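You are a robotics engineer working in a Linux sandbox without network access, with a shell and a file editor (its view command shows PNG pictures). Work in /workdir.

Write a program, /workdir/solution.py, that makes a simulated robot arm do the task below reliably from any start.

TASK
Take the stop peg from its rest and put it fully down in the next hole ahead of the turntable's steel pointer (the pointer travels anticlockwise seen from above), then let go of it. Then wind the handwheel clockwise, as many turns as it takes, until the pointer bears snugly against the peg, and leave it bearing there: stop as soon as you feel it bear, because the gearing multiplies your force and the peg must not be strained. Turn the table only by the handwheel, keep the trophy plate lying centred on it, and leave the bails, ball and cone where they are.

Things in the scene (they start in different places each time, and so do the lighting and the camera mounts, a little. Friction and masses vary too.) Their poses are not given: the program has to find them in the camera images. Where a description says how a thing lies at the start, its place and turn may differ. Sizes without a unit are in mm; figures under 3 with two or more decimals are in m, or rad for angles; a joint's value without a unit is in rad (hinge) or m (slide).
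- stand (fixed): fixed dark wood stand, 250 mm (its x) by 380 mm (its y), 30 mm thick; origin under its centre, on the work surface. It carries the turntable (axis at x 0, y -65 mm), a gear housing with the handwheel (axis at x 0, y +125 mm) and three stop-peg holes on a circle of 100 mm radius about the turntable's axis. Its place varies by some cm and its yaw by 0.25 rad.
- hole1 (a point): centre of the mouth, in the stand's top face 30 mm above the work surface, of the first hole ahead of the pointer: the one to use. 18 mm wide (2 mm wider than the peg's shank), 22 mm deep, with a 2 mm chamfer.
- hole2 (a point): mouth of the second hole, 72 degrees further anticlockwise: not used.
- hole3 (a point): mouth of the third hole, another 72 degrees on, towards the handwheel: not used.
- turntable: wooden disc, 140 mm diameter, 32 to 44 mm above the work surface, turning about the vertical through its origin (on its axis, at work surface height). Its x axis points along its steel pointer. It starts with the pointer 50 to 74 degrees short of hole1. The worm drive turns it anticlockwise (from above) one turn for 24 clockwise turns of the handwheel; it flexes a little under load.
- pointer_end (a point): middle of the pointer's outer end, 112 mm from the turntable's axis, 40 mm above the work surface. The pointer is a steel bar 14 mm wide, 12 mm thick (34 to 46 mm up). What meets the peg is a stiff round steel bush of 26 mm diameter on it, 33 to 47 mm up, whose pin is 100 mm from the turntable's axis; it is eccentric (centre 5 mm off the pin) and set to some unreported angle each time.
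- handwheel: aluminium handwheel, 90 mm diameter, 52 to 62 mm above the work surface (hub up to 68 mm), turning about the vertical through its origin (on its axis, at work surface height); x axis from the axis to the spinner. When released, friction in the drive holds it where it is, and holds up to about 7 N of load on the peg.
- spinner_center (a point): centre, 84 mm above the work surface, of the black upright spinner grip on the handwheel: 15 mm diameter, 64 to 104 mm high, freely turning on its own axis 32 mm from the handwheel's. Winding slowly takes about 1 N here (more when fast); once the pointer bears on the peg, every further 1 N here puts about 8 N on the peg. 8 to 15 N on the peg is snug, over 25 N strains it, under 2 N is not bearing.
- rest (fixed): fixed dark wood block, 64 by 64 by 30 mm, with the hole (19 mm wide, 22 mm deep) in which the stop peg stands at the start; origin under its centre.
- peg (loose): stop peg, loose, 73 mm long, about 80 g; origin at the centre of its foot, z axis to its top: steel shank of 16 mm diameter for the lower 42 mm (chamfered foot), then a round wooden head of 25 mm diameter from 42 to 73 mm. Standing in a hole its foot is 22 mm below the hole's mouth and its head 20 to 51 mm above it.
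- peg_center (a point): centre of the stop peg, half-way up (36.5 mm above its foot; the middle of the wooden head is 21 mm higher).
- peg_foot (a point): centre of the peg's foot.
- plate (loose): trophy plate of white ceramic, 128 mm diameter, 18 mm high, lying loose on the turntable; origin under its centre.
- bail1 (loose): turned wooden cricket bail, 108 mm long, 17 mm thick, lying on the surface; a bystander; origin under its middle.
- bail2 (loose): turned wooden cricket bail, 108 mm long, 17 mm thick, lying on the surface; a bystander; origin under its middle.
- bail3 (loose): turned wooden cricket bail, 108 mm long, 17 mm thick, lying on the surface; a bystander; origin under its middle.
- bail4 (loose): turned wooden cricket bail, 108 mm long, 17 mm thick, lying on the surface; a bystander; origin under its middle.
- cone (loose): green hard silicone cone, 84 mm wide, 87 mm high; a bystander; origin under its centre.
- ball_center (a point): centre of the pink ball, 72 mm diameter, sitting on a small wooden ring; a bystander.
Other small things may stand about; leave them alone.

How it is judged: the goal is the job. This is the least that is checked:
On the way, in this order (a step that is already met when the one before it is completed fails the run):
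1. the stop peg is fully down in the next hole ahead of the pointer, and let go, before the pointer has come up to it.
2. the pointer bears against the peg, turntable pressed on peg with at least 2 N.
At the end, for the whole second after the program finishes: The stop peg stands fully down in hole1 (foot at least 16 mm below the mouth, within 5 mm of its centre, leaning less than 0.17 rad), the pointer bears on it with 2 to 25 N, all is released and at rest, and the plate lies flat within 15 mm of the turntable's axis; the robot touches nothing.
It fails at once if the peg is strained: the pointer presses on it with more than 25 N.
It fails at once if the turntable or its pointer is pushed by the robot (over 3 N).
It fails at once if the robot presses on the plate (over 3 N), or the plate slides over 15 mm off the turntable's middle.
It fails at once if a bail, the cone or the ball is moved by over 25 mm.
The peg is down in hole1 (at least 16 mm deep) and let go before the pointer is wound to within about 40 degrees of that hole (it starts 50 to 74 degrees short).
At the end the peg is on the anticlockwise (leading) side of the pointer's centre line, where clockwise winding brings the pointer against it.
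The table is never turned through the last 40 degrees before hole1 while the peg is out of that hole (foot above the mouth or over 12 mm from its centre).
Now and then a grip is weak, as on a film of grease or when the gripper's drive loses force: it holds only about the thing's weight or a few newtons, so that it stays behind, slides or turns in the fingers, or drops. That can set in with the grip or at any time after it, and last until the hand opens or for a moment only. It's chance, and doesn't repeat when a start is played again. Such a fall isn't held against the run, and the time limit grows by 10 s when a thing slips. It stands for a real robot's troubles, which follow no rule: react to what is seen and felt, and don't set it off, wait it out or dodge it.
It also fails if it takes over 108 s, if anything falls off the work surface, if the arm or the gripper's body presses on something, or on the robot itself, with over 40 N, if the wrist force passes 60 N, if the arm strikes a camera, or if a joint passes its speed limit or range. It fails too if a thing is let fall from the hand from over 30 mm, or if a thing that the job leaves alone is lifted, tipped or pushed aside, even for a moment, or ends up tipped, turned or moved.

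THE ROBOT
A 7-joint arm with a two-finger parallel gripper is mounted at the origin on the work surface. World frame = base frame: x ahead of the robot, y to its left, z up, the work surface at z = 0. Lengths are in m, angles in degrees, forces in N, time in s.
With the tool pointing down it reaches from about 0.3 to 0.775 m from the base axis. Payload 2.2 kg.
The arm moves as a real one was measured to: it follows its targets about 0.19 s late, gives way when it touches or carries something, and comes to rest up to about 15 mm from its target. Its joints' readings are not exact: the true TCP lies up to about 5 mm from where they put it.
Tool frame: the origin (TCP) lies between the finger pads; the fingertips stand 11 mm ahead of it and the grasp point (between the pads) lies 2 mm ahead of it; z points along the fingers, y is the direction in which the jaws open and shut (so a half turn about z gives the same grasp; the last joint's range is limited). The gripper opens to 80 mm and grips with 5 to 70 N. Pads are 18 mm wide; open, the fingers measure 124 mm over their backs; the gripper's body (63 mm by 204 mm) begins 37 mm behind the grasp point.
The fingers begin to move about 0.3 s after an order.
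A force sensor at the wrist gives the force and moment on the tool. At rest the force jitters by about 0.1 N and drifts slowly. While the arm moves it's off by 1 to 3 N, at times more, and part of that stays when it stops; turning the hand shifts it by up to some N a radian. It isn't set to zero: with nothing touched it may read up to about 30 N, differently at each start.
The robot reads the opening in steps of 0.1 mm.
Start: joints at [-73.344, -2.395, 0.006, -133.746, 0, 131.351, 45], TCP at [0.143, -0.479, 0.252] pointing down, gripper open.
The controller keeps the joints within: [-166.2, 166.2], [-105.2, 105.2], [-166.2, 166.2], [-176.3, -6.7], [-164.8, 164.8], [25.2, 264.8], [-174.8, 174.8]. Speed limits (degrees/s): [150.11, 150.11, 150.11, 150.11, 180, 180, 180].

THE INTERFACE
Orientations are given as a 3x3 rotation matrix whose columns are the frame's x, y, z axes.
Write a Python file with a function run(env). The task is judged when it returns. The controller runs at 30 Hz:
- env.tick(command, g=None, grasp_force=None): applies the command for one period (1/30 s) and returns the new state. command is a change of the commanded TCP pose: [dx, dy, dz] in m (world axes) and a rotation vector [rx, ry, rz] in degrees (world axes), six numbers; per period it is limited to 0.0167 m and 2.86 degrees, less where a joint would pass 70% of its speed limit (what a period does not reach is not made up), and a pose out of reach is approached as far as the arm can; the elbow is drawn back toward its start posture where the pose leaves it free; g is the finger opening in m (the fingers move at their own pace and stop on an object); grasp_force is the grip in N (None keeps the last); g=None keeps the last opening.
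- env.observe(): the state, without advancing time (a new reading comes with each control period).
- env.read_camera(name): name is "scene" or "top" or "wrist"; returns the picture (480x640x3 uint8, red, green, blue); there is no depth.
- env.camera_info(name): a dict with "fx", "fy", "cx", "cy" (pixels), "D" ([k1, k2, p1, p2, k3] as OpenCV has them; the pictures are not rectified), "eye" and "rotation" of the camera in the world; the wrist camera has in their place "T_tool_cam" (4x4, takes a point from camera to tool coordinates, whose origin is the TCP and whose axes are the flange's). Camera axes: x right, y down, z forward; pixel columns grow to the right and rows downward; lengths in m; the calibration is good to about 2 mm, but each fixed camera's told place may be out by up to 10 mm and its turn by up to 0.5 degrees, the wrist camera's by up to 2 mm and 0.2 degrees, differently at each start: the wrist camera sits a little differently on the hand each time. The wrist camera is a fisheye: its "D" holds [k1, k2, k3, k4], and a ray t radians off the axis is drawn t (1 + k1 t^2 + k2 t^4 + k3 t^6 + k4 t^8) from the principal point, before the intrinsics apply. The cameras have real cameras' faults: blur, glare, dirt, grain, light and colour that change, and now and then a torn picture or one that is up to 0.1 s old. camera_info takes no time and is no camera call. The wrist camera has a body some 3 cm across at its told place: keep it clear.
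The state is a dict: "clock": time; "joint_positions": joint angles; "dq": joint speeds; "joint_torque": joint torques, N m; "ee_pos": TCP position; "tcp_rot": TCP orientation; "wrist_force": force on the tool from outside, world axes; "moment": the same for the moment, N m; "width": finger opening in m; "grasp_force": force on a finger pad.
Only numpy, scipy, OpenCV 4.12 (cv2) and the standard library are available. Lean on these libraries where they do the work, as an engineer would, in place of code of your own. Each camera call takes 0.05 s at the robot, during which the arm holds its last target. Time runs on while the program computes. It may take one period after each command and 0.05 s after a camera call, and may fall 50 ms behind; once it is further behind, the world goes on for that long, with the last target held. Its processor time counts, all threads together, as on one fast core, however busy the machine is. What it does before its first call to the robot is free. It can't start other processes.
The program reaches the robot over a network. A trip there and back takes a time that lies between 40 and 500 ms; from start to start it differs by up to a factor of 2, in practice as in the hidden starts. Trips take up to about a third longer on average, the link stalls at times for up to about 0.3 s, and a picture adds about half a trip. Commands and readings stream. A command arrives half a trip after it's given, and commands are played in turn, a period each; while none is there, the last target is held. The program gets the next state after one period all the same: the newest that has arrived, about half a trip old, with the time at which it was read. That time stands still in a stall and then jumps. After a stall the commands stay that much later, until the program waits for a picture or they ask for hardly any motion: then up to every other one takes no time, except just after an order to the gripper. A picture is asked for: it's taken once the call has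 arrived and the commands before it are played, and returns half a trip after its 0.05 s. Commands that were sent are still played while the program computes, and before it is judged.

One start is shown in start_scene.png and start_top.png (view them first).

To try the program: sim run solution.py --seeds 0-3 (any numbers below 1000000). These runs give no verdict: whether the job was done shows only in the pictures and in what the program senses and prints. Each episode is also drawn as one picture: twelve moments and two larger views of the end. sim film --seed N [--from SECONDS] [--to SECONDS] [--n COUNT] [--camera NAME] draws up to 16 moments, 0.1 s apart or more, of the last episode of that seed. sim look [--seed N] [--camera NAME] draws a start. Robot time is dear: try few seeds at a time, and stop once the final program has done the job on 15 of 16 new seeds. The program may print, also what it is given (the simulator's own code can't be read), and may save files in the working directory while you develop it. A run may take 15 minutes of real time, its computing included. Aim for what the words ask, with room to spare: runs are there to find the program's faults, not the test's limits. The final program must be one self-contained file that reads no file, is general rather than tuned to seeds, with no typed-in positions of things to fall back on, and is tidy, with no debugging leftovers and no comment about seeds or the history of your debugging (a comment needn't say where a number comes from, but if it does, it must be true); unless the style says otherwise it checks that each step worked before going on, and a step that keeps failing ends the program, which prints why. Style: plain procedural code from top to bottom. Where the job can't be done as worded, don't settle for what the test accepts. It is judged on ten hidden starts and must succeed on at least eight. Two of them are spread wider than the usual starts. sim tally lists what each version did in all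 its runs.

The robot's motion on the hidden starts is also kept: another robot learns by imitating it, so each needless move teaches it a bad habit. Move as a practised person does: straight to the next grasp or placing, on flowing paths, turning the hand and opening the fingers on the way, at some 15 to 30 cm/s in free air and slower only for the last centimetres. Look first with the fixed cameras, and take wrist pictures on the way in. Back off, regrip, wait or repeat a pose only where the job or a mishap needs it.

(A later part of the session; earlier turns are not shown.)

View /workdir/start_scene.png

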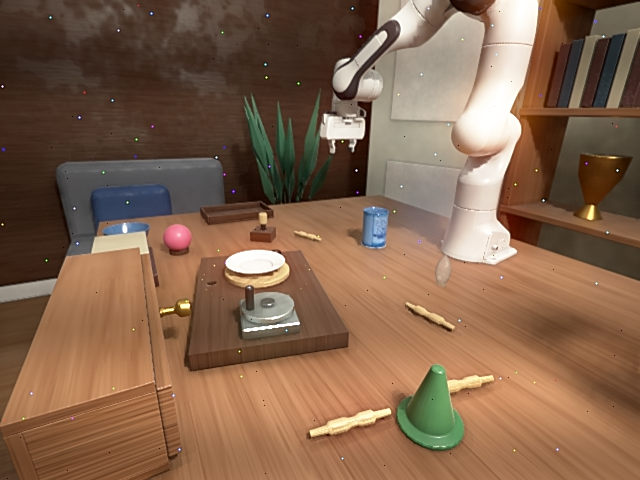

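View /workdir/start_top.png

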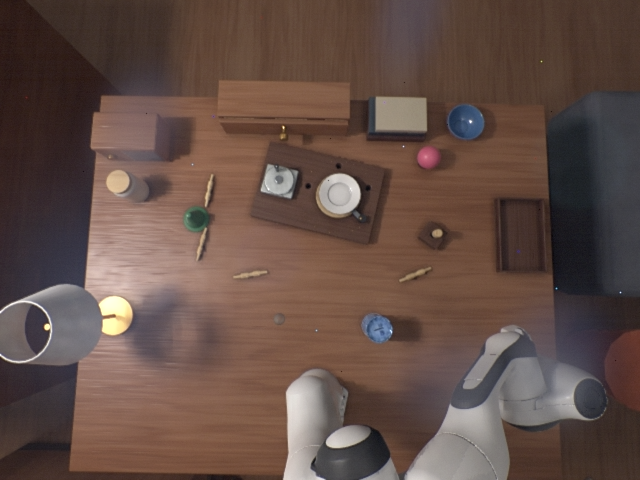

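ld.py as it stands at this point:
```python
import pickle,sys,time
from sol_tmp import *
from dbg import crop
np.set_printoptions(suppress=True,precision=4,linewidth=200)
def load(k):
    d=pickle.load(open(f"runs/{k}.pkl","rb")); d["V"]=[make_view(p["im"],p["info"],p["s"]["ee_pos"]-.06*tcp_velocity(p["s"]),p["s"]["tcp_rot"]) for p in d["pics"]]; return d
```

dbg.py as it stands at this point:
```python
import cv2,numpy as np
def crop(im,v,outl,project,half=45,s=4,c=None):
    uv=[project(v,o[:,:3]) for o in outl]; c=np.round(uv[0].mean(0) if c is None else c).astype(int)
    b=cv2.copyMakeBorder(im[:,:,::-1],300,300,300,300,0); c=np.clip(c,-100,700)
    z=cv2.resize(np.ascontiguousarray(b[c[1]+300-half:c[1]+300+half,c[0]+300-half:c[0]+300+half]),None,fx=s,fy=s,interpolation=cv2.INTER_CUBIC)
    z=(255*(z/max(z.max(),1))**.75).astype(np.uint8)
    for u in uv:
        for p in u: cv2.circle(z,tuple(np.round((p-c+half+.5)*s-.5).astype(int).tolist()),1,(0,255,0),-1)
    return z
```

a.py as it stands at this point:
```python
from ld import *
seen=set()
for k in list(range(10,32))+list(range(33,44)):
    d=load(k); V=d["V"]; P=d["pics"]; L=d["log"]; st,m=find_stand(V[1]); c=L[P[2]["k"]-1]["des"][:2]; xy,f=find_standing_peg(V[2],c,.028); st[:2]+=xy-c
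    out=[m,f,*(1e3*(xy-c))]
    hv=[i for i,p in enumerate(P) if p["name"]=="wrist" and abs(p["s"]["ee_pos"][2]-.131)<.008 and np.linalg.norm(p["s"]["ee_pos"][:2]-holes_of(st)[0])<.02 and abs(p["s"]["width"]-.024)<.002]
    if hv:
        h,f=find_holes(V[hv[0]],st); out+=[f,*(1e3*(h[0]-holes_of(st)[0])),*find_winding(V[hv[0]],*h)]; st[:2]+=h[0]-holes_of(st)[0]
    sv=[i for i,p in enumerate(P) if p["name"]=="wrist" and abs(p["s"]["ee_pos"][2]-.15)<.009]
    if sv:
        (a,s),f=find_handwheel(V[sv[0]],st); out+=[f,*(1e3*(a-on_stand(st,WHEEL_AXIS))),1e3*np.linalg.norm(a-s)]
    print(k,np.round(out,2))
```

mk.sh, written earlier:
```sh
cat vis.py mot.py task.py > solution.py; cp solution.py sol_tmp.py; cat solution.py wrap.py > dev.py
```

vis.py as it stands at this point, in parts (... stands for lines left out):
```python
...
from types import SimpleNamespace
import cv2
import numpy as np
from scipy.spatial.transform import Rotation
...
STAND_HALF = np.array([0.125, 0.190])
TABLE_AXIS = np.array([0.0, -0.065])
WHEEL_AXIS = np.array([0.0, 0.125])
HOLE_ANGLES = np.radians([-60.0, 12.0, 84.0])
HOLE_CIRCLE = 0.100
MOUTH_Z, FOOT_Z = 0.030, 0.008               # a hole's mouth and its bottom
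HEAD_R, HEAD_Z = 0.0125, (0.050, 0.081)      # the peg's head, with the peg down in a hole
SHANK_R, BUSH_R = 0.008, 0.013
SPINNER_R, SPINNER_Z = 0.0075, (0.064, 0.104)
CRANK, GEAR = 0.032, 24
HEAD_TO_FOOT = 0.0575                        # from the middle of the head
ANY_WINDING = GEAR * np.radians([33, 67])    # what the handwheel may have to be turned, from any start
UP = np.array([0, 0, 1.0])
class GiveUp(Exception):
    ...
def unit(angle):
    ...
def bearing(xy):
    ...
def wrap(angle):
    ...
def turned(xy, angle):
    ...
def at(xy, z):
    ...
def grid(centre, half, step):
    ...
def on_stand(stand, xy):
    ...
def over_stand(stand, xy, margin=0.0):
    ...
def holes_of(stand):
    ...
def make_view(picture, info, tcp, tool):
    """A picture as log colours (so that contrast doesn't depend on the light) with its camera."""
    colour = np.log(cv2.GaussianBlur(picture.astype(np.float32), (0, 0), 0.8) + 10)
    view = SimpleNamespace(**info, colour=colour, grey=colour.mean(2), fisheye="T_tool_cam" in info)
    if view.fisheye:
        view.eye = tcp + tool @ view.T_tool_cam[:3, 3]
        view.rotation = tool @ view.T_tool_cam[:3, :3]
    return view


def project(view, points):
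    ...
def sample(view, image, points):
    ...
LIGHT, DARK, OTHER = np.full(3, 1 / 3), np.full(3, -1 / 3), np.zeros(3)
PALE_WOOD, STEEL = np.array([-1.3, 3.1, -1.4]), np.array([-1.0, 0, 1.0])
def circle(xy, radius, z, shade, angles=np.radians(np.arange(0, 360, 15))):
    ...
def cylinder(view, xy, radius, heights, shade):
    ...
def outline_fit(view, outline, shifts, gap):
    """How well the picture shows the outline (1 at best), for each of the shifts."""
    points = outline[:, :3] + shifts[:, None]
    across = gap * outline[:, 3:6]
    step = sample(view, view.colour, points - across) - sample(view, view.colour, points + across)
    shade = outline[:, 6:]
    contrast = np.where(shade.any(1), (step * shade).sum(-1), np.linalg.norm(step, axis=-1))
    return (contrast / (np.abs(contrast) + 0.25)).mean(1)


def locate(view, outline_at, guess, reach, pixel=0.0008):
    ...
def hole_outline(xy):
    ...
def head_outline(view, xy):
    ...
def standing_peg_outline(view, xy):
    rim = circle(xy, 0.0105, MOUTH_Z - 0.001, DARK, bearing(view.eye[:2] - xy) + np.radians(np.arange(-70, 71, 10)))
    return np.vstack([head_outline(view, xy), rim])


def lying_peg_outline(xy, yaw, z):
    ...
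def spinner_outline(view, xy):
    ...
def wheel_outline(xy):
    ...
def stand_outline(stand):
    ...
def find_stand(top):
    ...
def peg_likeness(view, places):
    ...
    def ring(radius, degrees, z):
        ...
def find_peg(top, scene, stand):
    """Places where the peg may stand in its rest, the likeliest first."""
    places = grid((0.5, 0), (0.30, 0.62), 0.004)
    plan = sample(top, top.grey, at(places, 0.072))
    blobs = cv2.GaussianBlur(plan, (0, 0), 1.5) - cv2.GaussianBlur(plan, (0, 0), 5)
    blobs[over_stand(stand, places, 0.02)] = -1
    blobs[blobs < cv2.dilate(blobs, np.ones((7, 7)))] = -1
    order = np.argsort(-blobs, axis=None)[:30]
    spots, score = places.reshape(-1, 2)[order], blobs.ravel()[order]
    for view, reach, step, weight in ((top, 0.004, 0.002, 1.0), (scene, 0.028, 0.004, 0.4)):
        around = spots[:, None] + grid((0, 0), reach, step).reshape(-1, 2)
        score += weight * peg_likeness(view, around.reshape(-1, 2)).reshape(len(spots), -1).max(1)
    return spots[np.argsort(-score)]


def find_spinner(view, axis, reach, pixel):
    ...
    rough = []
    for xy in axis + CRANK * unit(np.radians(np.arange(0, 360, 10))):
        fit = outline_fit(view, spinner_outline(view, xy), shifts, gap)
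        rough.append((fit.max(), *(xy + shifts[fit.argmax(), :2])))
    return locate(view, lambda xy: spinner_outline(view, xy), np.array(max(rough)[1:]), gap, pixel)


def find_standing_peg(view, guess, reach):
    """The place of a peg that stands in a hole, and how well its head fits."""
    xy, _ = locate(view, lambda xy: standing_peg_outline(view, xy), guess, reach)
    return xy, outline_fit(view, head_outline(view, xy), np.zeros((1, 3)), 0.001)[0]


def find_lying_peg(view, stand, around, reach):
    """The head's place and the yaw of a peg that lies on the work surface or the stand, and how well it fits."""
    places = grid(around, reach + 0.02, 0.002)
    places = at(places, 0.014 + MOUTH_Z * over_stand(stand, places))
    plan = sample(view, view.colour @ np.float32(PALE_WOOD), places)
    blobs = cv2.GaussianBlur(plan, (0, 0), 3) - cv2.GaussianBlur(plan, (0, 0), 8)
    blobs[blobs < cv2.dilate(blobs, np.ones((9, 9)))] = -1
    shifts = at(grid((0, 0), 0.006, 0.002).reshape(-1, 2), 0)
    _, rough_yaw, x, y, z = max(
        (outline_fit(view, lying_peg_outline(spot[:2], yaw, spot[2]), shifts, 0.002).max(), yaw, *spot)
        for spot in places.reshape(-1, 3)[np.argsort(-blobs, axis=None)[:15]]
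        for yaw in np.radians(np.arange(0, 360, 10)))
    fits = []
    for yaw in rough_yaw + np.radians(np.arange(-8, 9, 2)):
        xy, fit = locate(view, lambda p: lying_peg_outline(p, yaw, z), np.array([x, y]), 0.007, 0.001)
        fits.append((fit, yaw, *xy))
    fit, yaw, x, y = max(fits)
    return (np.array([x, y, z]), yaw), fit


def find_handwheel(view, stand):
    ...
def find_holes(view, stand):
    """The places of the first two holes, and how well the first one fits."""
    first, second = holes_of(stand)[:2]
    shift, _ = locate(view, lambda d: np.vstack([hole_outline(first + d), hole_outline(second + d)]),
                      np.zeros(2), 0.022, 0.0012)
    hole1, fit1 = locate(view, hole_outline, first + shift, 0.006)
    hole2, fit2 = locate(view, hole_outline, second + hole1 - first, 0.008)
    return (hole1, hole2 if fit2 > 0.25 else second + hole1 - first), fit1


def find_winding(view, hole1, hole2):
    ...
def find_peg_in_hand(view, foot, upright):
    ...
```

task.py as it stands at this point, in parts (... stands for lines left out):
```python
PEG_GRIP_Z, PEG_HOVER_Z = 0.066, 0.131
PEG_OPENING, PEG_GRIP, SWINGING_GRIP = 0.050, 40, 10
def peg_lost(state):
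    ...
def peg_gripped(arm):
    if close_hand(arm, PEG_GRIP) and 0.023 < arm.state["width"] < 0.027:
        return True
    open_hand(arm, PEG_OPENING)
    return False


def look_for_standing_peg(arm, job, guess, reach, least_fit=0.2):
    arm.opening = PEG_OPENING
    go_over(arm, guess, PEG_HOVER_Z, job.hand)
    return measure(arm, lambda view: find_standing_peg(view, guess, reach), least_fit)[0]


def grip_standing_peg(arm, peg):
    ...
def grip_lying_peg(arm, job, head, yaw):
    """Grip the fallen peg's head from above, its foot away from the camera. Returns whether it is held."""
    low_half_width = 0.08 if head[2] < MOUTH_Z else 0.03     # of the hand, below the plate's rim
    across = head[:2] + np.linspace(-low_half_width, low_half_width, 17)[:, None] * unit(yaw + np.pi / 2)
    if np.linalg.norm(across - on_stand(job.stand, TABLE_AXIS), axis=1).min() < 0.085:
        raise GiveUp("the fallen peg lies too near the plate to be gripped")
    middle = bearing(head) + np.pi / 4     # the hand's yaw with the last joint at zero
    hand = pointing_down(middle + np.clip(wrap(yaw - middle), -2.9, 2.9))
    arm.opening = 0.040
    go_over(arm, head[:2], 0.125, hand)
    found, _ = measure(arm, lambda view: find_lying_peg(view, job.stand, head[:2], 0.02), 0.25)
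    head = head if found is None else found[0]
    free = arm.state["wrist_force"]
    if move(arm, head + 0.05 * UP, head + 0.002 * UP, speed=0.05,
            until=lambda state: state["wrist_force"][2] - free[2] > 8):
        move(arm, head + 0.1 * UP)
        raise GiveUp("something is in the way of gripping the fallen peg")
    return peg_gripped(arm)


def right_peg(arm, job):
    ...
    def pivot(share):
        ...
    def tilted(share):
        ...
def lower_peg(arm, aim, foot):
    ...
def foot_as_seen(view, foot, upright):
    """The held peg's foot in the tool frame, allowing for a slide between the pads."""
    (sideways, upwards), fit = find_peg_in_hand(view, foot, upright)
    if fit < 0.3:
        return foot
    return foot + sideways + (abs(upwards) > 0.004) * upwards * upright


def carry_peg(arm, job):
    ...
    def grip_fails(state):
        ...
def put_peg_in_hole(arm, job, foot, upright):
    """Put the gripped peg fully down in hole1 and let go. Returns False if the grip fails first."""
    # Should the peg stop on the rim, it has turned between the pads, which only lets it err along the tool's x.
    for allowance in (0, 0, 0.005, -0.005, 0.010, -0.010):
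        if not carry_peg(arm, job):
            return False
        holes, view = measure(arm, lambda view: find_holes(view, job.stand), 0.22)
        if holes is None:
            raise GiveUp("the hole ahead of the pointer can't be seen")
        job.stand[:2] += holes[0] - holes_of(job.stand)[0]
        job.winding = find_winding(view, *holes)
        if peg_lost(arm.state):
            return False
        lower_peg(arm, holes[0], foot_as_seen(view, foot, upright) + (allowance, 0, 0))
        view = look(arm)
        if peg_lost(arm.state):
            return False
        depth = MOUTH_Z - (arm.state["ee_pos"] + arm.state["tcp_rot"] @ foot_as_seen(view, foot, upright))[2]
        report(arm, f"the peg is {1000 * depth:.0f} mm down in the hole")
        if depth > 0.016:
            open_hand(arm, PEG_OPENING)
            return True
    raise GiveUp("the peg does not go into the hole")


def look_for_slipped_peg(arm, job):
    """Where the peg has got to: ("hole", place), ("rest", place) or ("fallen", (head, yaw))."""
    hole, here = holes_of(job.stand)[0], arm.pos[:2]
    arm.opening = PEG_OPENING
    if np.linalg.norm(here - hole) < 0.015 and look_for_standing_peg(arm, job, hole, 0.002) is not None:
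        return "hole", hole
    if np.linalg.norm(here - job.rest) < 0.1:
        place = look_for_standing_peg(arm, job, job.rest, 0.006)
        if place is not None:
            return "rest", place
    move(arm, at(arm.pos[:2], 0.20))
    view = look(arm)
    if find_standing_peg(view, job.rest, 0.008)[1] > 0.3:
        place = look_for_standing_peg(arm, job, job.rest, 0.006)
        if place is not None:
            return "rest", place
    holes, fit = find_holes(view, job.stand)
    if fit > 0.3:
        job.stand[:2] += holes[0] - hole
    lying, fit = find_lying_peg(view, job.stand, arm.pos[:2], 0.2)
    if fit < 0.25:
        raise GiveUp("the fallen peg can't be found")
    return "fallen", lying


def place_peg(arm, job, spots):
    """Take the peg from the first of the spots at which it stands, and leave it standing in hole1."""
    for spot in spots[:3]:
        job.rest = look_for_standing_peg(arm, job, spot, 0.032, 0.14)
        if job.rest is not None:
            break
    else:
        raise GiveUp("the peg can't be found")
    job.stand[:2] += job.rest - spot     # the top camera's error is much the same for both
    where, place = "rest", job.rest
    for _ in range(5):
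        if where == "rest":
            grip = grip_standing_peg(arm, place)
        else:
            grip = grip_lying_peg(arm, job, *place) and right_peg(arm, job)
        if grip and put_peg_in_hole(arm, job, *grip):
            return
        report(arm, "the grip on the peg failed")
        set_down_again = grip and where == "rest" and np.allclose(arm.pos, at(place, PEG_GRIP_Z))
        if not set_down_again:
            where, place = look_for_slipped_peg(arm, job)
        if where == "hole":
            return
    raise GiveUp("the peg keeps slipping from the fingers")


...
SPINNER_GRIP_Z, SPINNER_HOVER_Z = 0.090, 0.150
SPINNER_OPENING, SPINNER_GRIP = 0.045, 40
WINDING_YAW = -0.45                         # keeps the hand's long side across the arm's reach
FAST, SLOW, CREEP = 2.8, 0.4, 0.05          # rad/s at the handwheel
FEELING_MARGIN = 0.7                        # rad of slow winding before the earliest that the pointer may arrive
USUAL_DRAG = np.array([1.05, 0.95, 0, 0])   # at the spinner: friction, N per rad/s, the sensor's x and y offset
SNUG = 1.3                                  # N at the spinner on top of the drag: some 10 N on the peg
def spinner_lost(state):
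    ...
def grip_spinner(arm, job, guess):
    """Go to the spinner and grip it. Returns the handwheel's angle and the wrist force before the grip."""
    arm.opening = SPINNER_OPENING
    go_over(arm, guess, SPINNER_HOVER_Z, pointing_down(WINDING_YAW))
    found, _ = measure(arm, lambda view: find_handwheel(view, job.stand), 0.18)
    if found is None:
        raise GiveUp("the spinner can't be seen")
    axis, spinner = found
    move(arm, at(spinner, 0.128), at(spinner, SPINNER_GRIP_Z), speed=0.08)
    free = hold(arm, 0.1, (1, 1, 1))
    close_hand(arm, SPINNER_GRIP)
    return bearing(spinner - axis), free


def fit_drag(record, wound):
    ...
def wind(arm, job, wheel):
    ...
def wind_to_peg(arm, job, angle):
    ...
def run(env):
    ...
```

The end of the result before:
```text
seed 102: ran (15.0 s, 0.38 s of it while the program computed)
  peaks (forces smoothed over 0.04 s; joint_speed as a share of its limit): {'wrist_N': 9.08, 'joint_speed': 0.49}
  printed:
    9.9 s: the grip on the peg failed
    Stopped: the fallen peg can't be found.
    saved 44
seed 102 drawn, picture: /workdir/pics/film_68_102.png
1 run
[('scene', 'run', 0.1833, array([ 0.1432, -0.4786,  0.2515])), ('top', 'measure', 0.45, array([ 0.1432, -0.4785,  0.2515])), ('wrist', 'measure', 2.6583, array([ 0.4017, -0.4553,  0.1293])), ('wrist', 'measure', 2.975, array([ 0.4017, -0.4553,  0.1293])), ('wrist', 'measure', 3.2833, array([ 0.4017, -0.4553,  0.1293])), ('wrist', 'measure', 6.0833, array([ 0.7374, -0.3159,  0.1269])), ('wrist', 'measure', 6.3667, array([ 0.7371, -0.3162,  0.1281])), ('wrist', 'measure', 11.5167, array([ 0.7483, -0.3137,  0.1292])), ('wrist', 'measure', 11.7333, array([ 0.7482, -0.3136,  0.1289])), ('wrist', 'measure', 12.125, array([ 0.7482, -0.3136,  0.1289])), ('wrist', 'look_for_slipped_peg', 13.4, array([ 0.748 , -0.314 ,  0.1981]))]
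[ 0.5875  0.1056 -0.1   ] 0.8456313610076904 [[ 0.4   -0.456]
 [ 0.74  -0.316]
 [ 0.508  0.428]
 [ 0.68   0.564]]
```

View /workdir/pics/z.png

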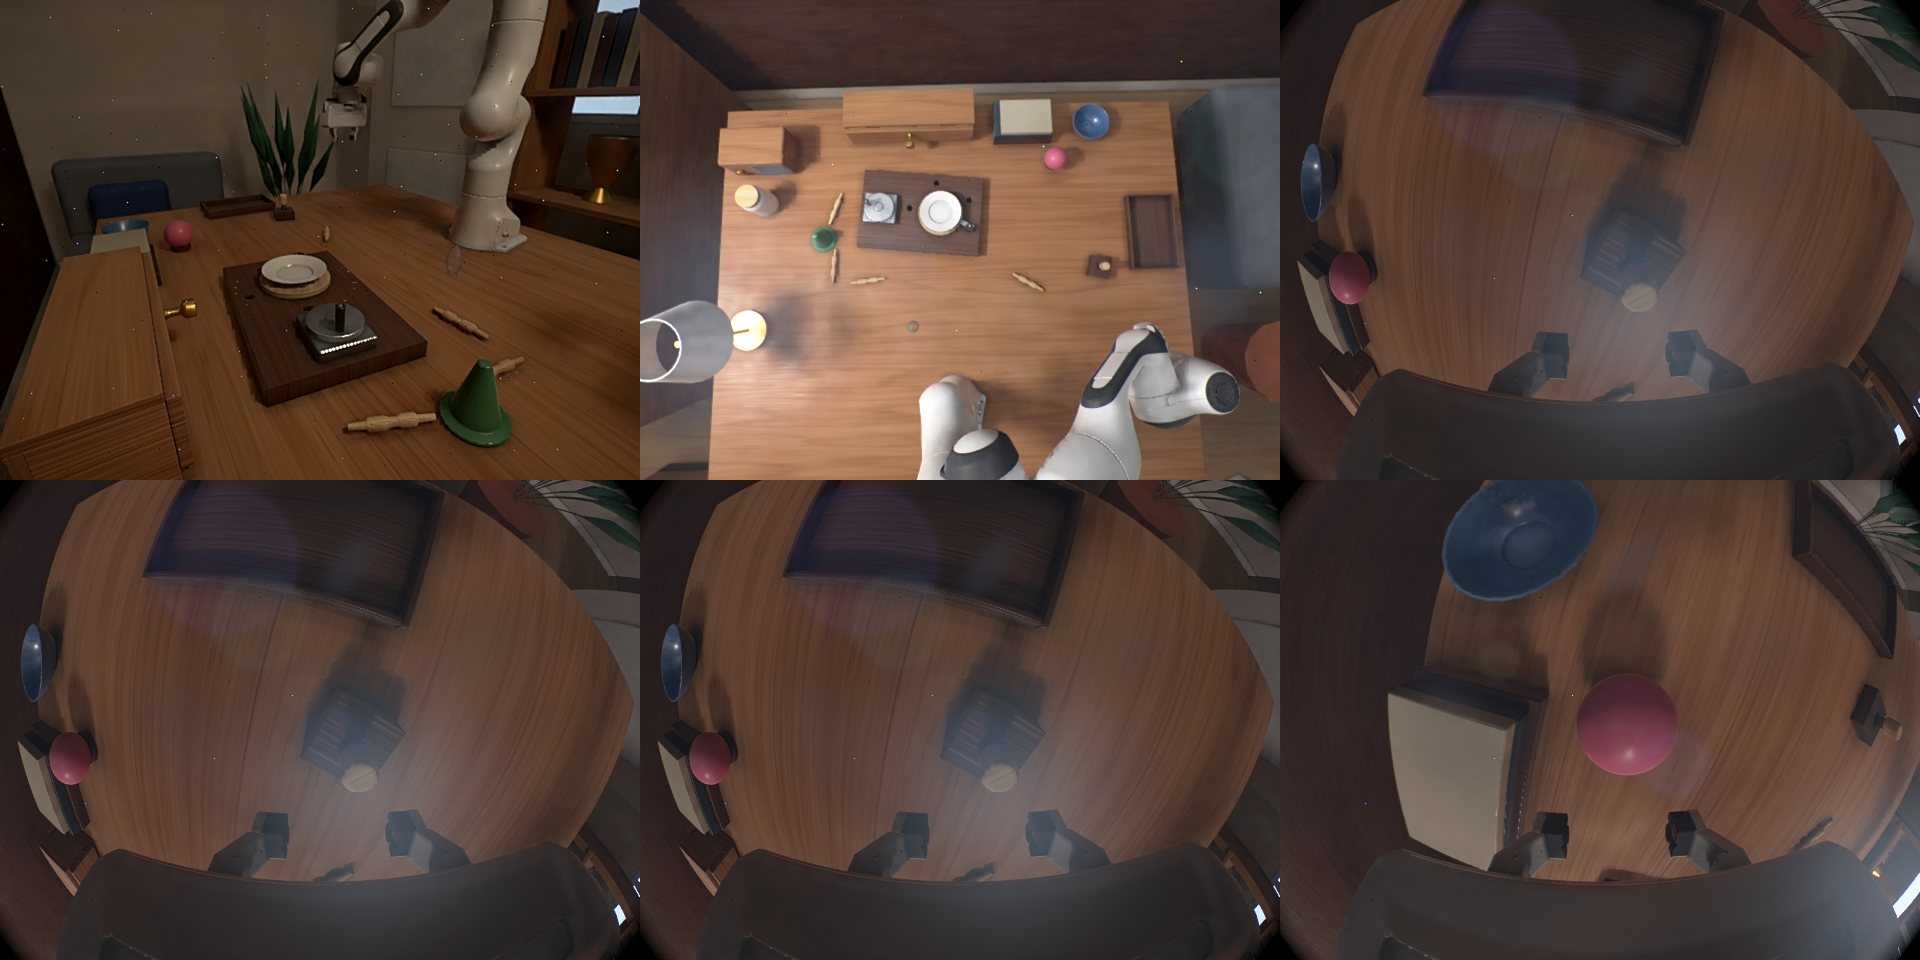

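```bash
cd /workdir; cat > st.py <<'E'
from ld import *
from dbg import crop
import os
rng=np.random.default_rng(0)
if not os.path.exists("truth.pkl"):
    T=[]
    for k in list(range(10,14))+[15,16,17,19,20,21,23,27,29,30,31,33,40,41,42,43]:
        d=load(k); V=d["V"]; P=d["pics"]; L=d["log"]; st,m=find_stand(V[1]); c=L[P[2]["k"]-1]["des"][:2]; xy,f=find_standing_peg(V[2],c,.028); st[:2]+=xy-c
        T.append(("peg",P[2],c,xy,k))
        hv=[i for i,p in enumerate(P) if p["name"]=="wrist" and abs(p["s"]["ee_pos"][2]-.131)<.008 and np.linalg.norm(p["s"]["ee_pos"][:2]-holes_of(st)[0])<.02 and abs(p["s"]["width"]-.024)<.002]
        if hv:
            h,f=find_holes(V[hv[0]],st); T.append(("hole",P[hv[0]],st.copy(),(h,find_winding(V[hv[0]],*h)),k)); st[:2]+=h[0]-holes_of(st)[0]
        sv=[i for i,p in enumerate(P) if p["name"]=="wrist" and abs(p["s"]["ee_pos"][2]-.15)<.009]
        if sv: T.append(("spin",P[sv[0]],st.copy(),find_handwheel(V[sv[0]],st)[0],k))
    pickle.dump(T,open("truth.pkl","wb"))
T=pickle.load(open("truth.pkl","rb"))
def view(p,lvl):
    im=p["im"].astype(float); y,x=np.mgrid[:480,:640]; c=(345,290)+rng.normal(0,50,2)
    if lvl:
        lin=(im/255)**2.2; m=np.median(lin[200:340,280:420]); veil=np.exp(-((x-c[0])**2+(y-c[1])**2)/2/110**2)[...,None]*np.array([.9,.95,1.1])*m*lvl
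        im=255*((lin+veil)/(1+lvl*.6))**(1/2.2); im=cv2.GaussianBlur(im,(0,0),.7)+rng.normal(0,2,im.shape)
    return make_view(np.clip(im,0,255).astype(np.uint8),p["info"],p["s"]["ee_pos"]-.06*tcp_velocity(p["s"]),p["s"]["tcp_rot"])
np.set_printoptions(precision=2,linewidth=220)
for lvl in (0,2,6):
    R=dict(peg=[],hole=[],spin=[])
    for kind,p,g,t,k in T:
        v=view(p,lvl)
        if kind=="peg":
            xy,f=find_standing_peg(v,g,.032); R[kind].append((1e3*np.linalg.norm(xy-t),f,find_standing_peg(v,g+.09*unit(rng.uniform(0,6.3)),.032)[1]))
        if kind=="hole":
            h,f=find_holes(v,g); w=find_winding(v,*h); R[kind].append((1e3*np.linalg.norm(h[0]-t[0][0]),f,w[0]-t[1][0],w[1]-w[0],find_peg_in_hand(v,np.array([0,0,.0575]),-UP)[0][1]*1e3,find_peg_in_hand(v,np.array([0,0,.0575]),-UP)[1],find_standing_peg(v,h[0],.002)[1]))
        if kind=="spin":
            (a,s),f=find_handwheel(v,g); R[kind].append((1e3*np.linalg.norm(s-t[1]),f,1e3*np.linalg.norm(a-t[0])))
    for n in R: print(lvl,n); print(np.array(R[n]).T)
d=load(44); v=d["V"][2]; xy,f=find_standing_peg(v,np.array([.4,-.456]),.032); print(xy,f,[find_standing_peg(d["V"][i],np.array([.74,-.316]),.032)[1] for i in (5,6)])
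cv2.imwrite("pics/z.png",np.hstack([crop(d["pics"][2]["im"],v,[standing_peg_outline(v,xy)[::s]],project,60,5) for s in (1,200)]))
E
python3 st.py
```

View /workdir/pics/z.png

```text
0 peg
[[ 0.    0.    0.    0.    0.    0.    0.    0.    0.    0.    0.    0.    0.    0.    0.    0.    0.    0.    0.    0.  ]
 [ 0.39  0.23  0.3   0.38  0.51  0.29  0.53  0.43  0.4   0.46  0.46  0.39  0.41  0.36  0.44  0.4   0.55  0.38  0.46  0.5 ]
 [ 0.14  0.11  0.08  0.04  0.09  0.13  0.03  0.18  0.12 -0.    0.03  0.06  0.14  0.04  0.16  0.05  0.12  0.04  0.07  0.15]]
0 hole
[[ 0.    0.    0.    0.    0.    0.    0.    0.    0.    0.    0.    0.    0.    0.    0.    0.    0.  ]
 [ 0.65  0.62  0.66  0.62  0.77  0.72  0.78  0.71  0.53  0.77  0.72  0.76  0.7   0.75  0.77  0.76  0.77]
 [ 0.    0.    0.    0.    0.    0.    0.    0.    0.    0.    0.    0.    0.    0.    0.    0.    0.  ]
 [ 0.6   0.62  0.8   0.59  0.36  0.42  0.6   0.26  0.89  0.45  0.36  0.33  0.62  0.25  0.44  0.4   0.67]
 [ 1.6   0.8   1.2   2.   -0.4   1.2   2.4  -4.8   0.8   2.4  -8.4  -3.6  -5.2   3.6   2.8   2.8   2.  ]
 [ 0.56  0.54  0.55  0.53  0.55  0.56  0.62  0.5   0.5   0.71  0.55  0.61  0.6   0.51  0.55  0.6   0.57]
 [-0.05  0.08 -0.01 -0.01 -0.08 -0.05 -0.05 -0.06 -0.04 -0.05  0.04 -0.13 -0.07 -0.02 -0.12  0.04 -0.03]]
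0 spin
[[0.   0.   0.   0.   0.   0.   0.   0.   0.   0.   0.  ]
 [0.37 0.51 0.37 0.4  0.33 0.41 0.46 0.38 0.46 0.4  0.38]
 [0.   0.   0.   0.   0.   0.   0.   0.   0.   0.   0.  ]]
2 peg
[[ 0.85  0.63  1.84  0.89  0.45 16.28  1.28  0.45  0.28  1.44  0.    1.28 14.6   2.56 19.65  1.6   1.08  0.72  0.2   0.28]
 [ 0.14  0.06  0.09  0.14  0.17  0.19  0.25  0.15  0.2   0.16  0.21  0.21  0.13  0.12  0.16  0.14  0.18  0.1   0.2   0.26]
 [ 0.09  0.09  0.07  0.04  0.04  0.07  0.01  0.07  0.03  0.06  0.09  0.11  0.08  0.04  0.1   0.06  0.02  0.15  0.07  0.08]]
2 hole
[[ 0.3   0.4   0.36  0.    0.1   0.14  0.2   0.14  0.14  0.2   0.22  0.22  0.4   0.3   0.    0.4   0.28]
 [ 0.25  0.31  0.27  0.31  0.34  0.32  0.36  0.33  0.28  0.4   0.36  0.27  0.26  0.33  0.32  0.36  0.43]
 [ 0.15  0.11  0.17 -0.13 -0.12 -0.03 -0.21 -0.11 -0.4   0.01  0.06 -0.02 -0.07  0.33 -0.08  0.15 -0.13]
 [ 0.5   0.63  0.79  0.64  0.39  0.45  0.71  0.31  1.36  0.47  0.33  0.65  0.72  0.27  0.7   0.31  0.95]
 [ 1.6   0.8   0.8   2.   -0.8   1.2   2.   -4.4   0.8   2.4  -8.4  -3.6  -4.4   3.2   2.8   2.8   2.  ]
 [ 0.39  0.34  0.41  0.4   0.35  0.37  0.41  0.32  0.38  0.58  0.38  0.45  0.44  0.32  0.34  0.44  0.41]
 [ 0.02  0.08  0.    0.02 -0.01 -0.01  0.02  0.04 -0.01  0.02  0.07  0.03  0.04 -0.02  0.    0.02  0.02]]
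2 spin
[[0.18 0.03 0.06 0.   0.35 0.18 0.25 0.37 0.18 0.16 0.25]
 [0.21 0.39 0.24 0.3  0.22 0.18 0.18 0.25 0.29 0.16 0.27]
 [0.2  0.2  1.02 0.   0.2  0.   0.   0.82 0.2  0.89 0.  ]]
6 peg
[[ 0.6  18.57 35.87  1.17  0.8  16.87  0.63  0.8   0.57 15.75  1.6   2.41  2.06 10.63 19.8  11.18  0.57 19.62  0.63  1.6 ]
 [ 0.07  0.08  0.04  0.06  0.08  0.12  0.16  0.08  0.2   0.12  0.11  0.11  0.09  0.09  0.12  0.11  0.1   0.11  0.15  0.13]
 [ 0.09  0.11  0.06  0.07  0.04  0.08  0.09  0.17  0.06  0.08  0.05  0.1   0.06  0.1   0.1   0.11  0.04  0.03  0.07  0.05]]
6 hole
[[ 0.4   0.6   0.28  0.1   0.1   0.14  0.2   0.45  0.45  0.42  0.42  1.    1.1   0.6   0.45  0.4   0.  ]
 [ 0.16  0.12  0.21  0.14  0.18  0.19  0.2   0.16  0.16  0.19  0.21  0.21  0.15  0.19  0.18  0.19  0.31]
 [ 0.14  0.75 -0.02 -0.24 -2.26 -0.08 -0.39  0.18  0.65  0.07  0.1  -0.96  0.14  0.42  0.38 -0.1  -0.29]
 [ 0.7   0.71  1.12  1.02  2.66  0.75  0.61  0.53  0.88  0.38  0.51  2.24  0.78  0.33  0.96  0.53  1.22]
 [ 1.6   0.8   0.8   1.2  -0.8   2.    1.6  -4.4   0.4   2.4  -8.4  -3.6  -0.8   3.2   2.8   3.2   2.  ]
 [ 0.26  0.24  0.29  0.27  0.24  0.24  0.3   0.24  0.32  0.47  0.32  0.37  0.35  0.22  0.22  0.3   0.31]
 [ 0.03  0.04  0.02  0.02  0.03  0.01  0.03  0.04 -0.    0.06  0.03  0.04  0.03  0.01  0.02  0.01  0.06]]
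6 spin
[[0.34 0.27 0.   0.   0.36 0.25 0.49 0.74 0.18 0.66 0.72]
 [0.12 0.25 0.15 0.17 0.14 0.09 0.1  0.16 0.19 0.07 0.2 ]
 [0.63 0.2  0.   0.   1.52 0.   0.   0.72 0.2  1.08 0.2 ]]
[ 0.38 -0.45] 0.12278034282837072 [np.float64(0.03207713392042726), np.float64(0.17249903880379783)]
```

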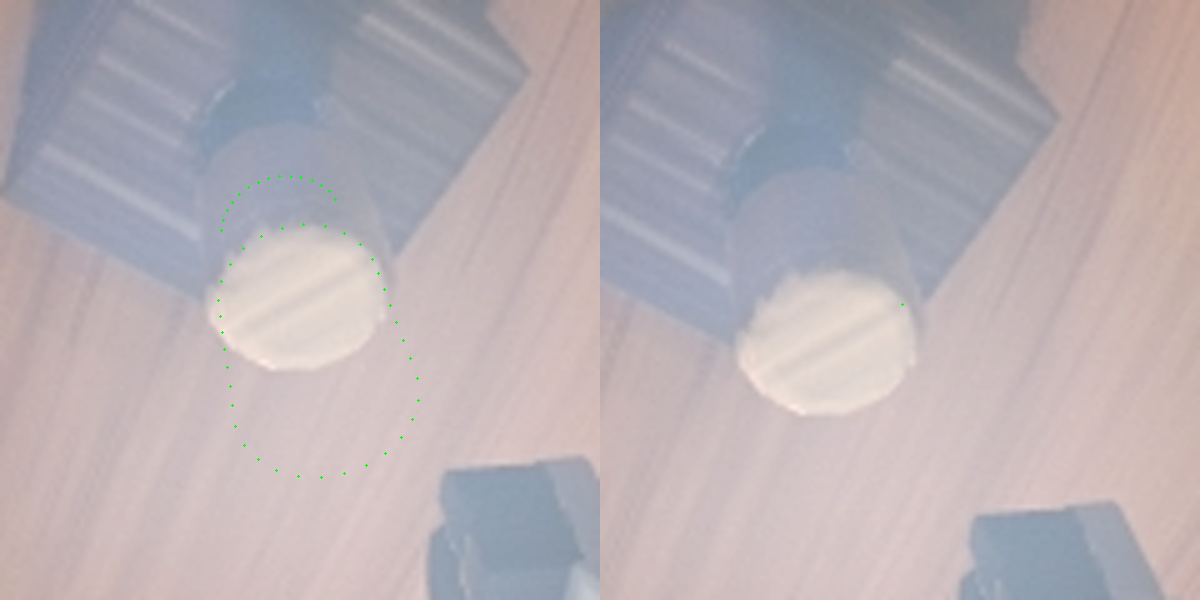

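```bash
cd /workdir; python3 - <<'E'
s=open("vis.py").read()
s=s.replace('''fisheye="T_tool_cam" in info)
''','''fisheye="T_tool_cam" in info)
    spread = np.sqrt(np.abs(cv2.blur(view.grey ** 2, (71, 71)) - cv2.blur(view.grey, (71, 71)) ** 2))
    view.plain_edge = np.clip(0.45 * spread, 0.03, 0.25)     # the contrast to expect of an edge: less under glare
''')
s=s.replace("    return (contrast / (np.abs(contrast) + 0.25)).mean(1)","    plain_edge = sample(view, view.plain_edge, points[:1] + (shifts.mean(0) - shifts[0])).mean()\n    return (contrast / (np.abs(contrast) + plain_edge)).mean(1)")
s=s.replace("points[:1] + (shifts.mean(0) - shifts[0])","points.mean(0, keepdims=True)")
s=s.replace('''    rim = circle(xy, 0.0105, MOUTH_Z - 0.001, DARK, bearing(view.eye[:2] - xy) + np.radians(np.arange(-70, 71, 10)))
    return np.vstack([head_outline(view, xy), rim])''','''    """The head, the lit face on its top, and the near rim of the hole."""
    near = bearing(view.eye[:2] - xy) + np.radians(np.arange(-70, 71, 10))
    face = circle(xy, 0.0115, HEAD_Z[1] - 0.0015, LIGHT)
    return np.vstack([head_outline(view, xy), face, circle(xy, 0.0105, MOUTH_Z - 0.001, DARK, near)])''')
a=s.index("def find_standing_peg"); b=s.index("def find_lying_peg")
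s=s[:a]+'''def find_standing_peg(view, guess, reach):
    """The place of a peg that stands in a hole, and how well it fits."""
    return locate(view, lambda xy: standing_peg_outline(view, xy), guess, reach)


'''+s[b:]
open("vis.py","w").write(s)
E
sh mk.sh; python3 st.py
```

View /workdir/pics/z.png

```text
0 peg
[[0.45 0.   1.08 0.2  0.28 0.6  0.   0.4  0.2  0.28 0.4  0.2  0.2  0.6  0.4  0.28 0.   0.2  0.   0.  ]
 [0.6  0.49 0.51 0.58 0.65 0.57 0.68 0.61 0.53 0.65 0.61 0.61 0.54 0.48 0.61 0.59 0.61 0.57 0.61 0.59]
 [0.15 0.14 0.17 0.17 0.17 0.19 0.22 0.26 0.19 0.14 0.23 0.19 0.15 0.11 0.17 0.16 0.14 0.11 0.24 0.14]]
0 hole
[[ 0.    0.1   0.2   0.    0.    0.1   0.    0.1   0.1   0.    0.1   0.    0.    0.    0.    0.1   0.  ]
 [ 0.74  0.74  0.72  0.8   0.79  0.78  0.81  0.79  0.71  0.77  0.81  0.77  0.76  0.76  0.79  0.79  0.81]
 [ 0.   -0.    0.17 -0.09  0.   -0.06  0.   -0.13 -0.01  0.    0.05  0.    0.    0.    0.   -0.    0.11]
 [ 0.6   0.65  0.58  0.57  0.36  0.35  0.6   0.16  0.79  0.45  0.3   0.33  0.62  0.28  0.44  0.4   0.66]
 [ 1.6   0.8   1.2   2.   -0.4   1.2   2.4  -4.8   0.8   2.4  -8.4  -3.6  -5.2   3.6   2.8   2.8   2.  ]
 [ 0.62  0.6   0.61  0.64  0.59  0.58  0.64  0.57  0.66  0.73  0.6   0.63  0.63  0.57  0.61  0.62  0.58]
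 [ 0.13  0.19  0.2   0.13  0.1   0.14  0.12  0.06  0.06  0.1   0.17  0.09  0.09  0.19  0.1   0.13  0.12]]
0 spin
[[0.39 0.17 0.15 0.18 1.06 0.25 0.02 0.   0.02 0.   0.18]
 [0.44 0.59 0.45 0.48 0.4  0.52 0.54 0.45 0.53 0.5  0.42]
 [0.   0.   0.2  0.   0.   0.   0.2  0.   0.2  0.   0.  ]]
2 peg
[[0.4  0.45 1.61 0.72 0.72 1.81 0.4  0.   0.   1.02 0.89 0.6  0.4  1.6  1.   0.   0.28 0.72 0.85 0.2 ]
 [0.43 0.35 0.39 0.42 0.49 0.4  0.53 0.44 0.45 0.45 0.54 0.5  0.3  0.31 0.44 0.37 0.46 0.41 0.47 0.48]
 [0.16 0.24 0.17 0.19 0.11 0.21 0.18 0.23 0.2  0.18 0.2  0.26 0.15 0.27 0.31 0.2  0.21 0.2  0.26 0.19]]
2 hole
[[ 0.28  0.2   0.28  0.14  0.22  0.28  0.28  0.14  0.22  0.36  0.    0.14  0.58  0.28  0.22  0.45  0.28]
 [ 0.57  0.67  0.54  0.75  0.7   0.67  0.76  0.75  0.67  0.61  0.74  0.53  0.59  0.66  0.68  0.7   0.79]
 [ 0.08 -0.11  0.17 -0.15 -0.16 -0.06 -0.12 -0.12 -0.31 -0.05  0.05 -0.14 -0.18  0.22 -0.18  0.17  0.04]
 [ 0.58  0.72  0.68  0.6   0.35  0.55  0.55  0.28  0.93  0.42  0.32  0.65  0.72  0.3   0.68  0.25  0.76]
 [ 1.6   0.8   1.2   2.   -0.8   1.2   2.4  -4.4   0.8   2.4  -8.8  -3.6  -4.4   3.2   2.8   2.8   2.4 ]
 [ 0.58  0.55  0.58  0.6   0.57  0.56  0.61  0.53  0.64  0.71  0.55  0.6   0.6   0.56  0.6   0.6   0.57]
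 [ 0.18  0.25  0.22  0.18  0.15  0.18  0.14  0.17  0.13  0.17  0.23  0.16  0.19  0.2   0.16  0.14  0.13]]
2 spin
[[0.   0.15 0.5  0.65 0.35 0.27 0.   0.   0.04 0.18 0.23]
 [0.43 0.59 0.44 0.46 0.39 0.5  0.48 0.44 0.53 0.44 0.45]
 [0.   0.2  1.02 0.2  0.   0.2  0.   0.   0.28 0.   0.2 ]]
6 peg
[[0.   0.82 1.13 0.89 1.46 0.57 0.45 0.82 0.28 0.57 0.6  0.72 1.61 1.   0.89 1.97 0.63 0.8  0.2  1.26]
 [0.31 0.29 0.27 0.32 0.35 0.39 0.52 0.39 0.43 0.4  0.41 0.35 0.32 0.21 0.36 0.24 0.34 0.35 0.41 0.37]
 [0.16 0.32 0.14 0.35 0.2  0.22 0.31 0.18 0.2  0.18 0.21 0.22 0.22 0.23 0.15 0.2  0.11 0.25 0.22 0.22]]
6 hole
[[ 0.22  0.78  0.5   0.2   0.57  0.22  0.2   0.22  0.41  1.27  0.57  1.7   0.85  0.6   0.45  0.41  0.1 ]
 [ 0.53  0.47  0.62  0.56  0.57  0.61  0.66  0.59  0.5   0.49  0.67  0.6   0.5   0.59  0.6   0.63  0.77]
 [ 0.02 -0.11  0.08 -0.16 -0.28 -0.08 -0.11  0.    0.37 -0.23  0.14  0.09 -0.17  0.31  0.03 -0.1   0.48]
 [ 0.53  0.56  0.68  0.51  0.38  0.58  0.52  0.31  0.63  0.47  0.39  1.2   0.8   0.36  0.72  0.37  0.32]
 [ 1.6   0.8   1.2   2.   -0.8   1.2   2.4  -4.4   0.8   2.4  -8.4  -3.6  -0.8   3.2   2.8   2.8   2.  ]
 [ 0.55  0.55  0.55  0.56  0.55  0.54  0.59  0.52  0.6   0.68  0.54  0.57  0.59  0.55  0.58  0.58  0.55]
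 [ 0.18  0.23  0.22  0.13  0.19  0.2   0.14  0.18  0.15  0.2   0.19  0.17  0.17  0.2   0.2   0.16  0.19]]
6 spin
[[0.17 0.17 0.24 0.33 0.52 0.18 0.18 0.58 0.15 0.84 0.27]
 [0.4  0.57 0.4  0.44 0.38 0.38 0.42 0.41 0.55 0.27 0.44]
 [0.63 0.2  1.22 0.45 0.   0.   0.   0.45 0.28 1.22 0.2 ]]
[ 0.39 -0.46] 0.3394615464865207 [np.float64(0.22730053341048256), np.float64(0.2152776181498828)]
```

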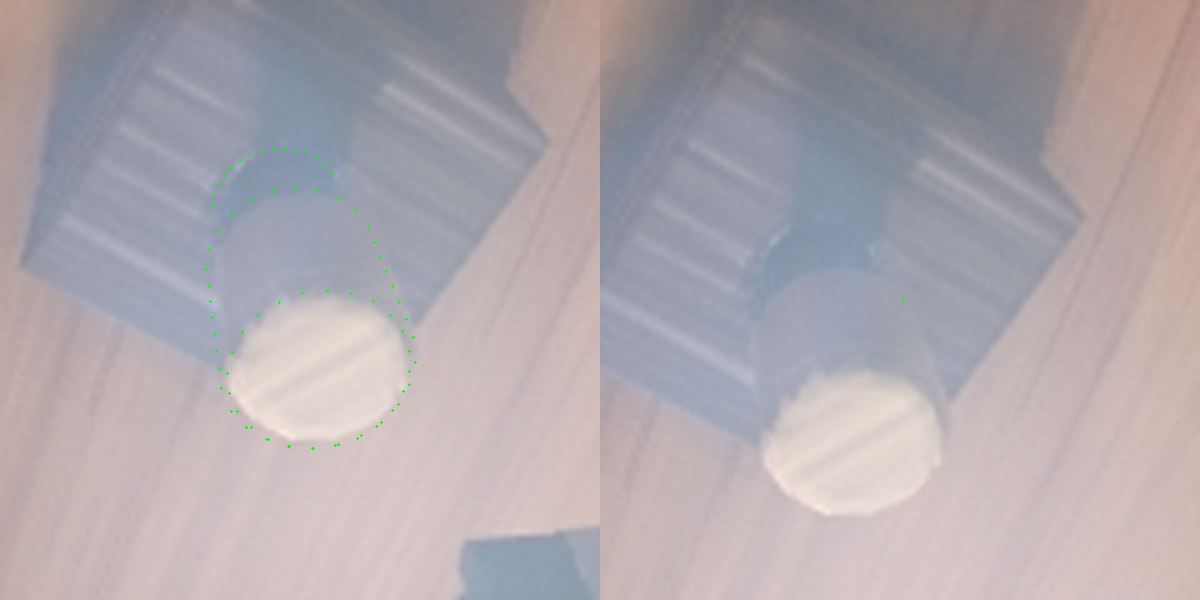

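```bash
cd /workdir; python3 - <<'E'
s=open("vis.py").read()
s=s.replace('"""Places where the peg may stand in its rest, the likeliest first."""','"""About where the peg stands in its rest."""').replace("spots[np.argsort(-score)]","spots[score.argmax()]").replace("fit2 > 0.25","fit2 > 0.35")
open("vis.py","w").write(s)
s=open("task.py").read()
a=s.index("def place_peg"); b=s.index("    job.stand[:2] += job.rest - spot")
s=s[:a]+'''def place_peg(arm, job, spot):
    """Take the peg from its rest, which is at about spot, and leave it standing in hole1."""
    job.rest = look_for_standing_peg(arm, job, spot, 0.032, least_fit=0.22)
    if job.rest is None:
        raise GiveUp("the peg can't be found")
'''+s[b:]
s=s.replace("least_fit=0.2):","least_fit=0.29):").replace("job.stand), 0.22)","job.stand), 0.35)").replace("    if fit > 0.3:\n        job.stand","    if fit > 0.4:\n        job.stand").replace("job.stand), 0.18)","job.stand), 0.22)").replace("    if fit < 0.3:\n        return foot","    if fit < 0.4:\n        return foot")
open("task.py","w").write(s)
E
sh mk.sh; cat > a.py <<'E'
from ld import *
for k in list(range(10,45)):
    d=load(k); V=d["V"]; P=d["pics"]; L=d["log"]; st,m=find_stand(V[1]); c=find_peg(V[1],V[0],st); xy,f=find_standing_peg(V[2],c,.032); sp,fs=find_spinner(V[1],on_stand(st,WHEEL_AXIS),.002,.0018); o=[*st,f,fs]; st[:2]+=xy-c
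    hi=[i for i,p in enumerate(P) if p["name"]=="wrist" and p["s"]["ee_pos"][2]>.19]
    if hi: v=V[hi[0]]; o+=[find_lying_peg(v,st,P[hi[0]]["s"]["ee_pos"][:2],.2)[1],find_standing_peg(v,xy,.008)[1]]
    print(k,np.round(o,3))
E
python3 a.py
```

```text
10 [ 0.535 -0.126  0.08   0.605  0.432]
11 [0.513 0.026 0.01  0.49  0.47 ]
12 [0.527 0.032 0.14  0.508 0.43 ]
13 [0.536 0.013 0.15  0.578 0.409]
14 [ 0.611  0.062 -0.16   0.584  0.425]
15 [ 0.556 -0.132 -0.02   0.654  0.479]
16 [ 0.54   0.031 -0.22   0.566  0.377]
17 [0.48  0.073 0.    0.676 0.465]
18 [ 0.58   0.033 -0.06   0.572  0.441  0.577  0.192]
19 [ 0.556 -0.027  0.15   0.608  0.444  0.681  0.188]
20 [ 0.539  0.036 -0.01   0.531  0.484  0.621  0.082]
21 [ 0.554 -0.016 -0.08   0.653  0.383  0.617  0.182]
22 [ 0.556 -0.027  0.15   0.618  0.444  0.666  0.195]
23 [ 0.58   0.033 -0.06   0.615  0.441  0.572  0.22 ]
24 [ 0.539  0.036 -0.01   0.525  0.484  0.663  0.14 ]
25 [ 0.554 -0.016 -0.08   0.653  0.383  0.595  0.22 ]
26 [ 0.556 -0.027  0.15   0.637  0.444  0.675  0.211]
27 [ 0.536 -0.02  -0.2    0.613  0.292  0.619  0.204]
28 [ 0.58   0.033 -0.06   0.57   0.441  0.594  0.185]
29 [ 0.547  0.041 -0.21   0.536  0.4    0.394  0.208]
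30 [ 0.499 -0.006  0.03   0.483  0.476  0.562  0.227]
31 [ 0.533 -0.059  0.01   0.607  0.424  0.592  0.227]
32 [ 0.58   0.033 -0.06   0.617  0.441  0.532  0.159]
33 [ 0.602 -0.034  0.08   0.585  0.537  0.601  0.178]
34 [ 0.499 -0.006  0.03   0.473  0.476  0.584  0.224]
35 [ 0.533 -0.059  0.01   0.611  0.424  0.565  0.226]
36 [ 0.554 -0.016 -0.08   0.648  0.383  0.336  0.133]
37 [ 0.602 -0.034  0.08   0.595  0.537  0.258  0.5  ]
38 [ 0.533 -0.059  0.01   0.609  0.424  0.334  0.595]
39 [ 0.499 -0.006  0.03   0.484  0.476  0.578  0.226]
40 [0.466 0.037 0.01  0.609 0.438]
41 [0.488 0.091 0.08  0.565 0.411]
42 [ 0.611  0.062 -0.16   0.607  0.425]
43 [ 0.598  0.021 -0.04   0.592  0.506]
44 [ 0.587  0.106 -0.1    0.339  0.411  0.291  0.11 ]
```

```bash
cd /workdir; sed -i 's/    if fit < 0.25:/    if fit < 0.33:/; s/head\[:2\], 0.02), 0.25)/head[:2], 0.02), 0.33)/' task.py; sh mk.sh; cat > a.py <<'E'
from ld import *
T=pickle.load(open("truth.pkl","rb"))
for k in (10,11,12,13,15,16,17,40,41,42,43):
    d=load(k); top=d["V"][1]; h=[t for t in T if t[4]==k and t[0]=="hole"][0][3][0][0]; a=[t for t in T if t[4]==k and t[0]=="spin"][0][3][0]; peg=[t for t in T if t[4]==k and t[0]=="peg"][0]
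    o=[]
    for fixed in (0,1):
        if fixed: top.plain_edge=top.plain_edge*0+.25
        st,_=find_stand(top); o+=[*(1e3*(h-holes_of(st)[0]-peg[3]+peg[2])),*(1e3*(a-h-on_stand(st,WHEEL_AXIS)+holes_of(st)[0]))]
    print(k,np.round(o,1))
E
python3 a.py
```

```text
10 [-2.2  5.2  4.  -1.  -2.2  5.2  4.  -1. ]
11 [-8.5 -2.1 22.9  0.1 -5.  -2.4  6.2 -2.6]
12 [ 0.7  1.6  1.  -3.   0.7  1.6  1.  -3. ]
13 [ 2.4  2.9  5.7 -1.9  0.7  2.4  3.  -2.8]
15 [-0.6  6.7  2.4 -2.6 -0.6  6.1  2.4 -2.6]
16 [ 0.5  1.9  5.2 -4.7  2.1  1.4  2.4 -4.6]
17 [ 0.6 -1.5 -8.  -5.7 -0.3 -1.4 -5.2 -5.2]
40 [ 0.4  6.2  5.4 -2.2  0.4  5.6  5.4 -2.2]
41 [-3.4  0.3  2.8 -5.  -3.4 -0.3  2.8 -5. ]
42 [ 8.5 -2.5  2.2 -5.8 -4.6  1.1 -3.4 -5.8]
43 [ 7.7  1.1  8.6 -1.4  7.1  1.1  8.6 -1.4]
```

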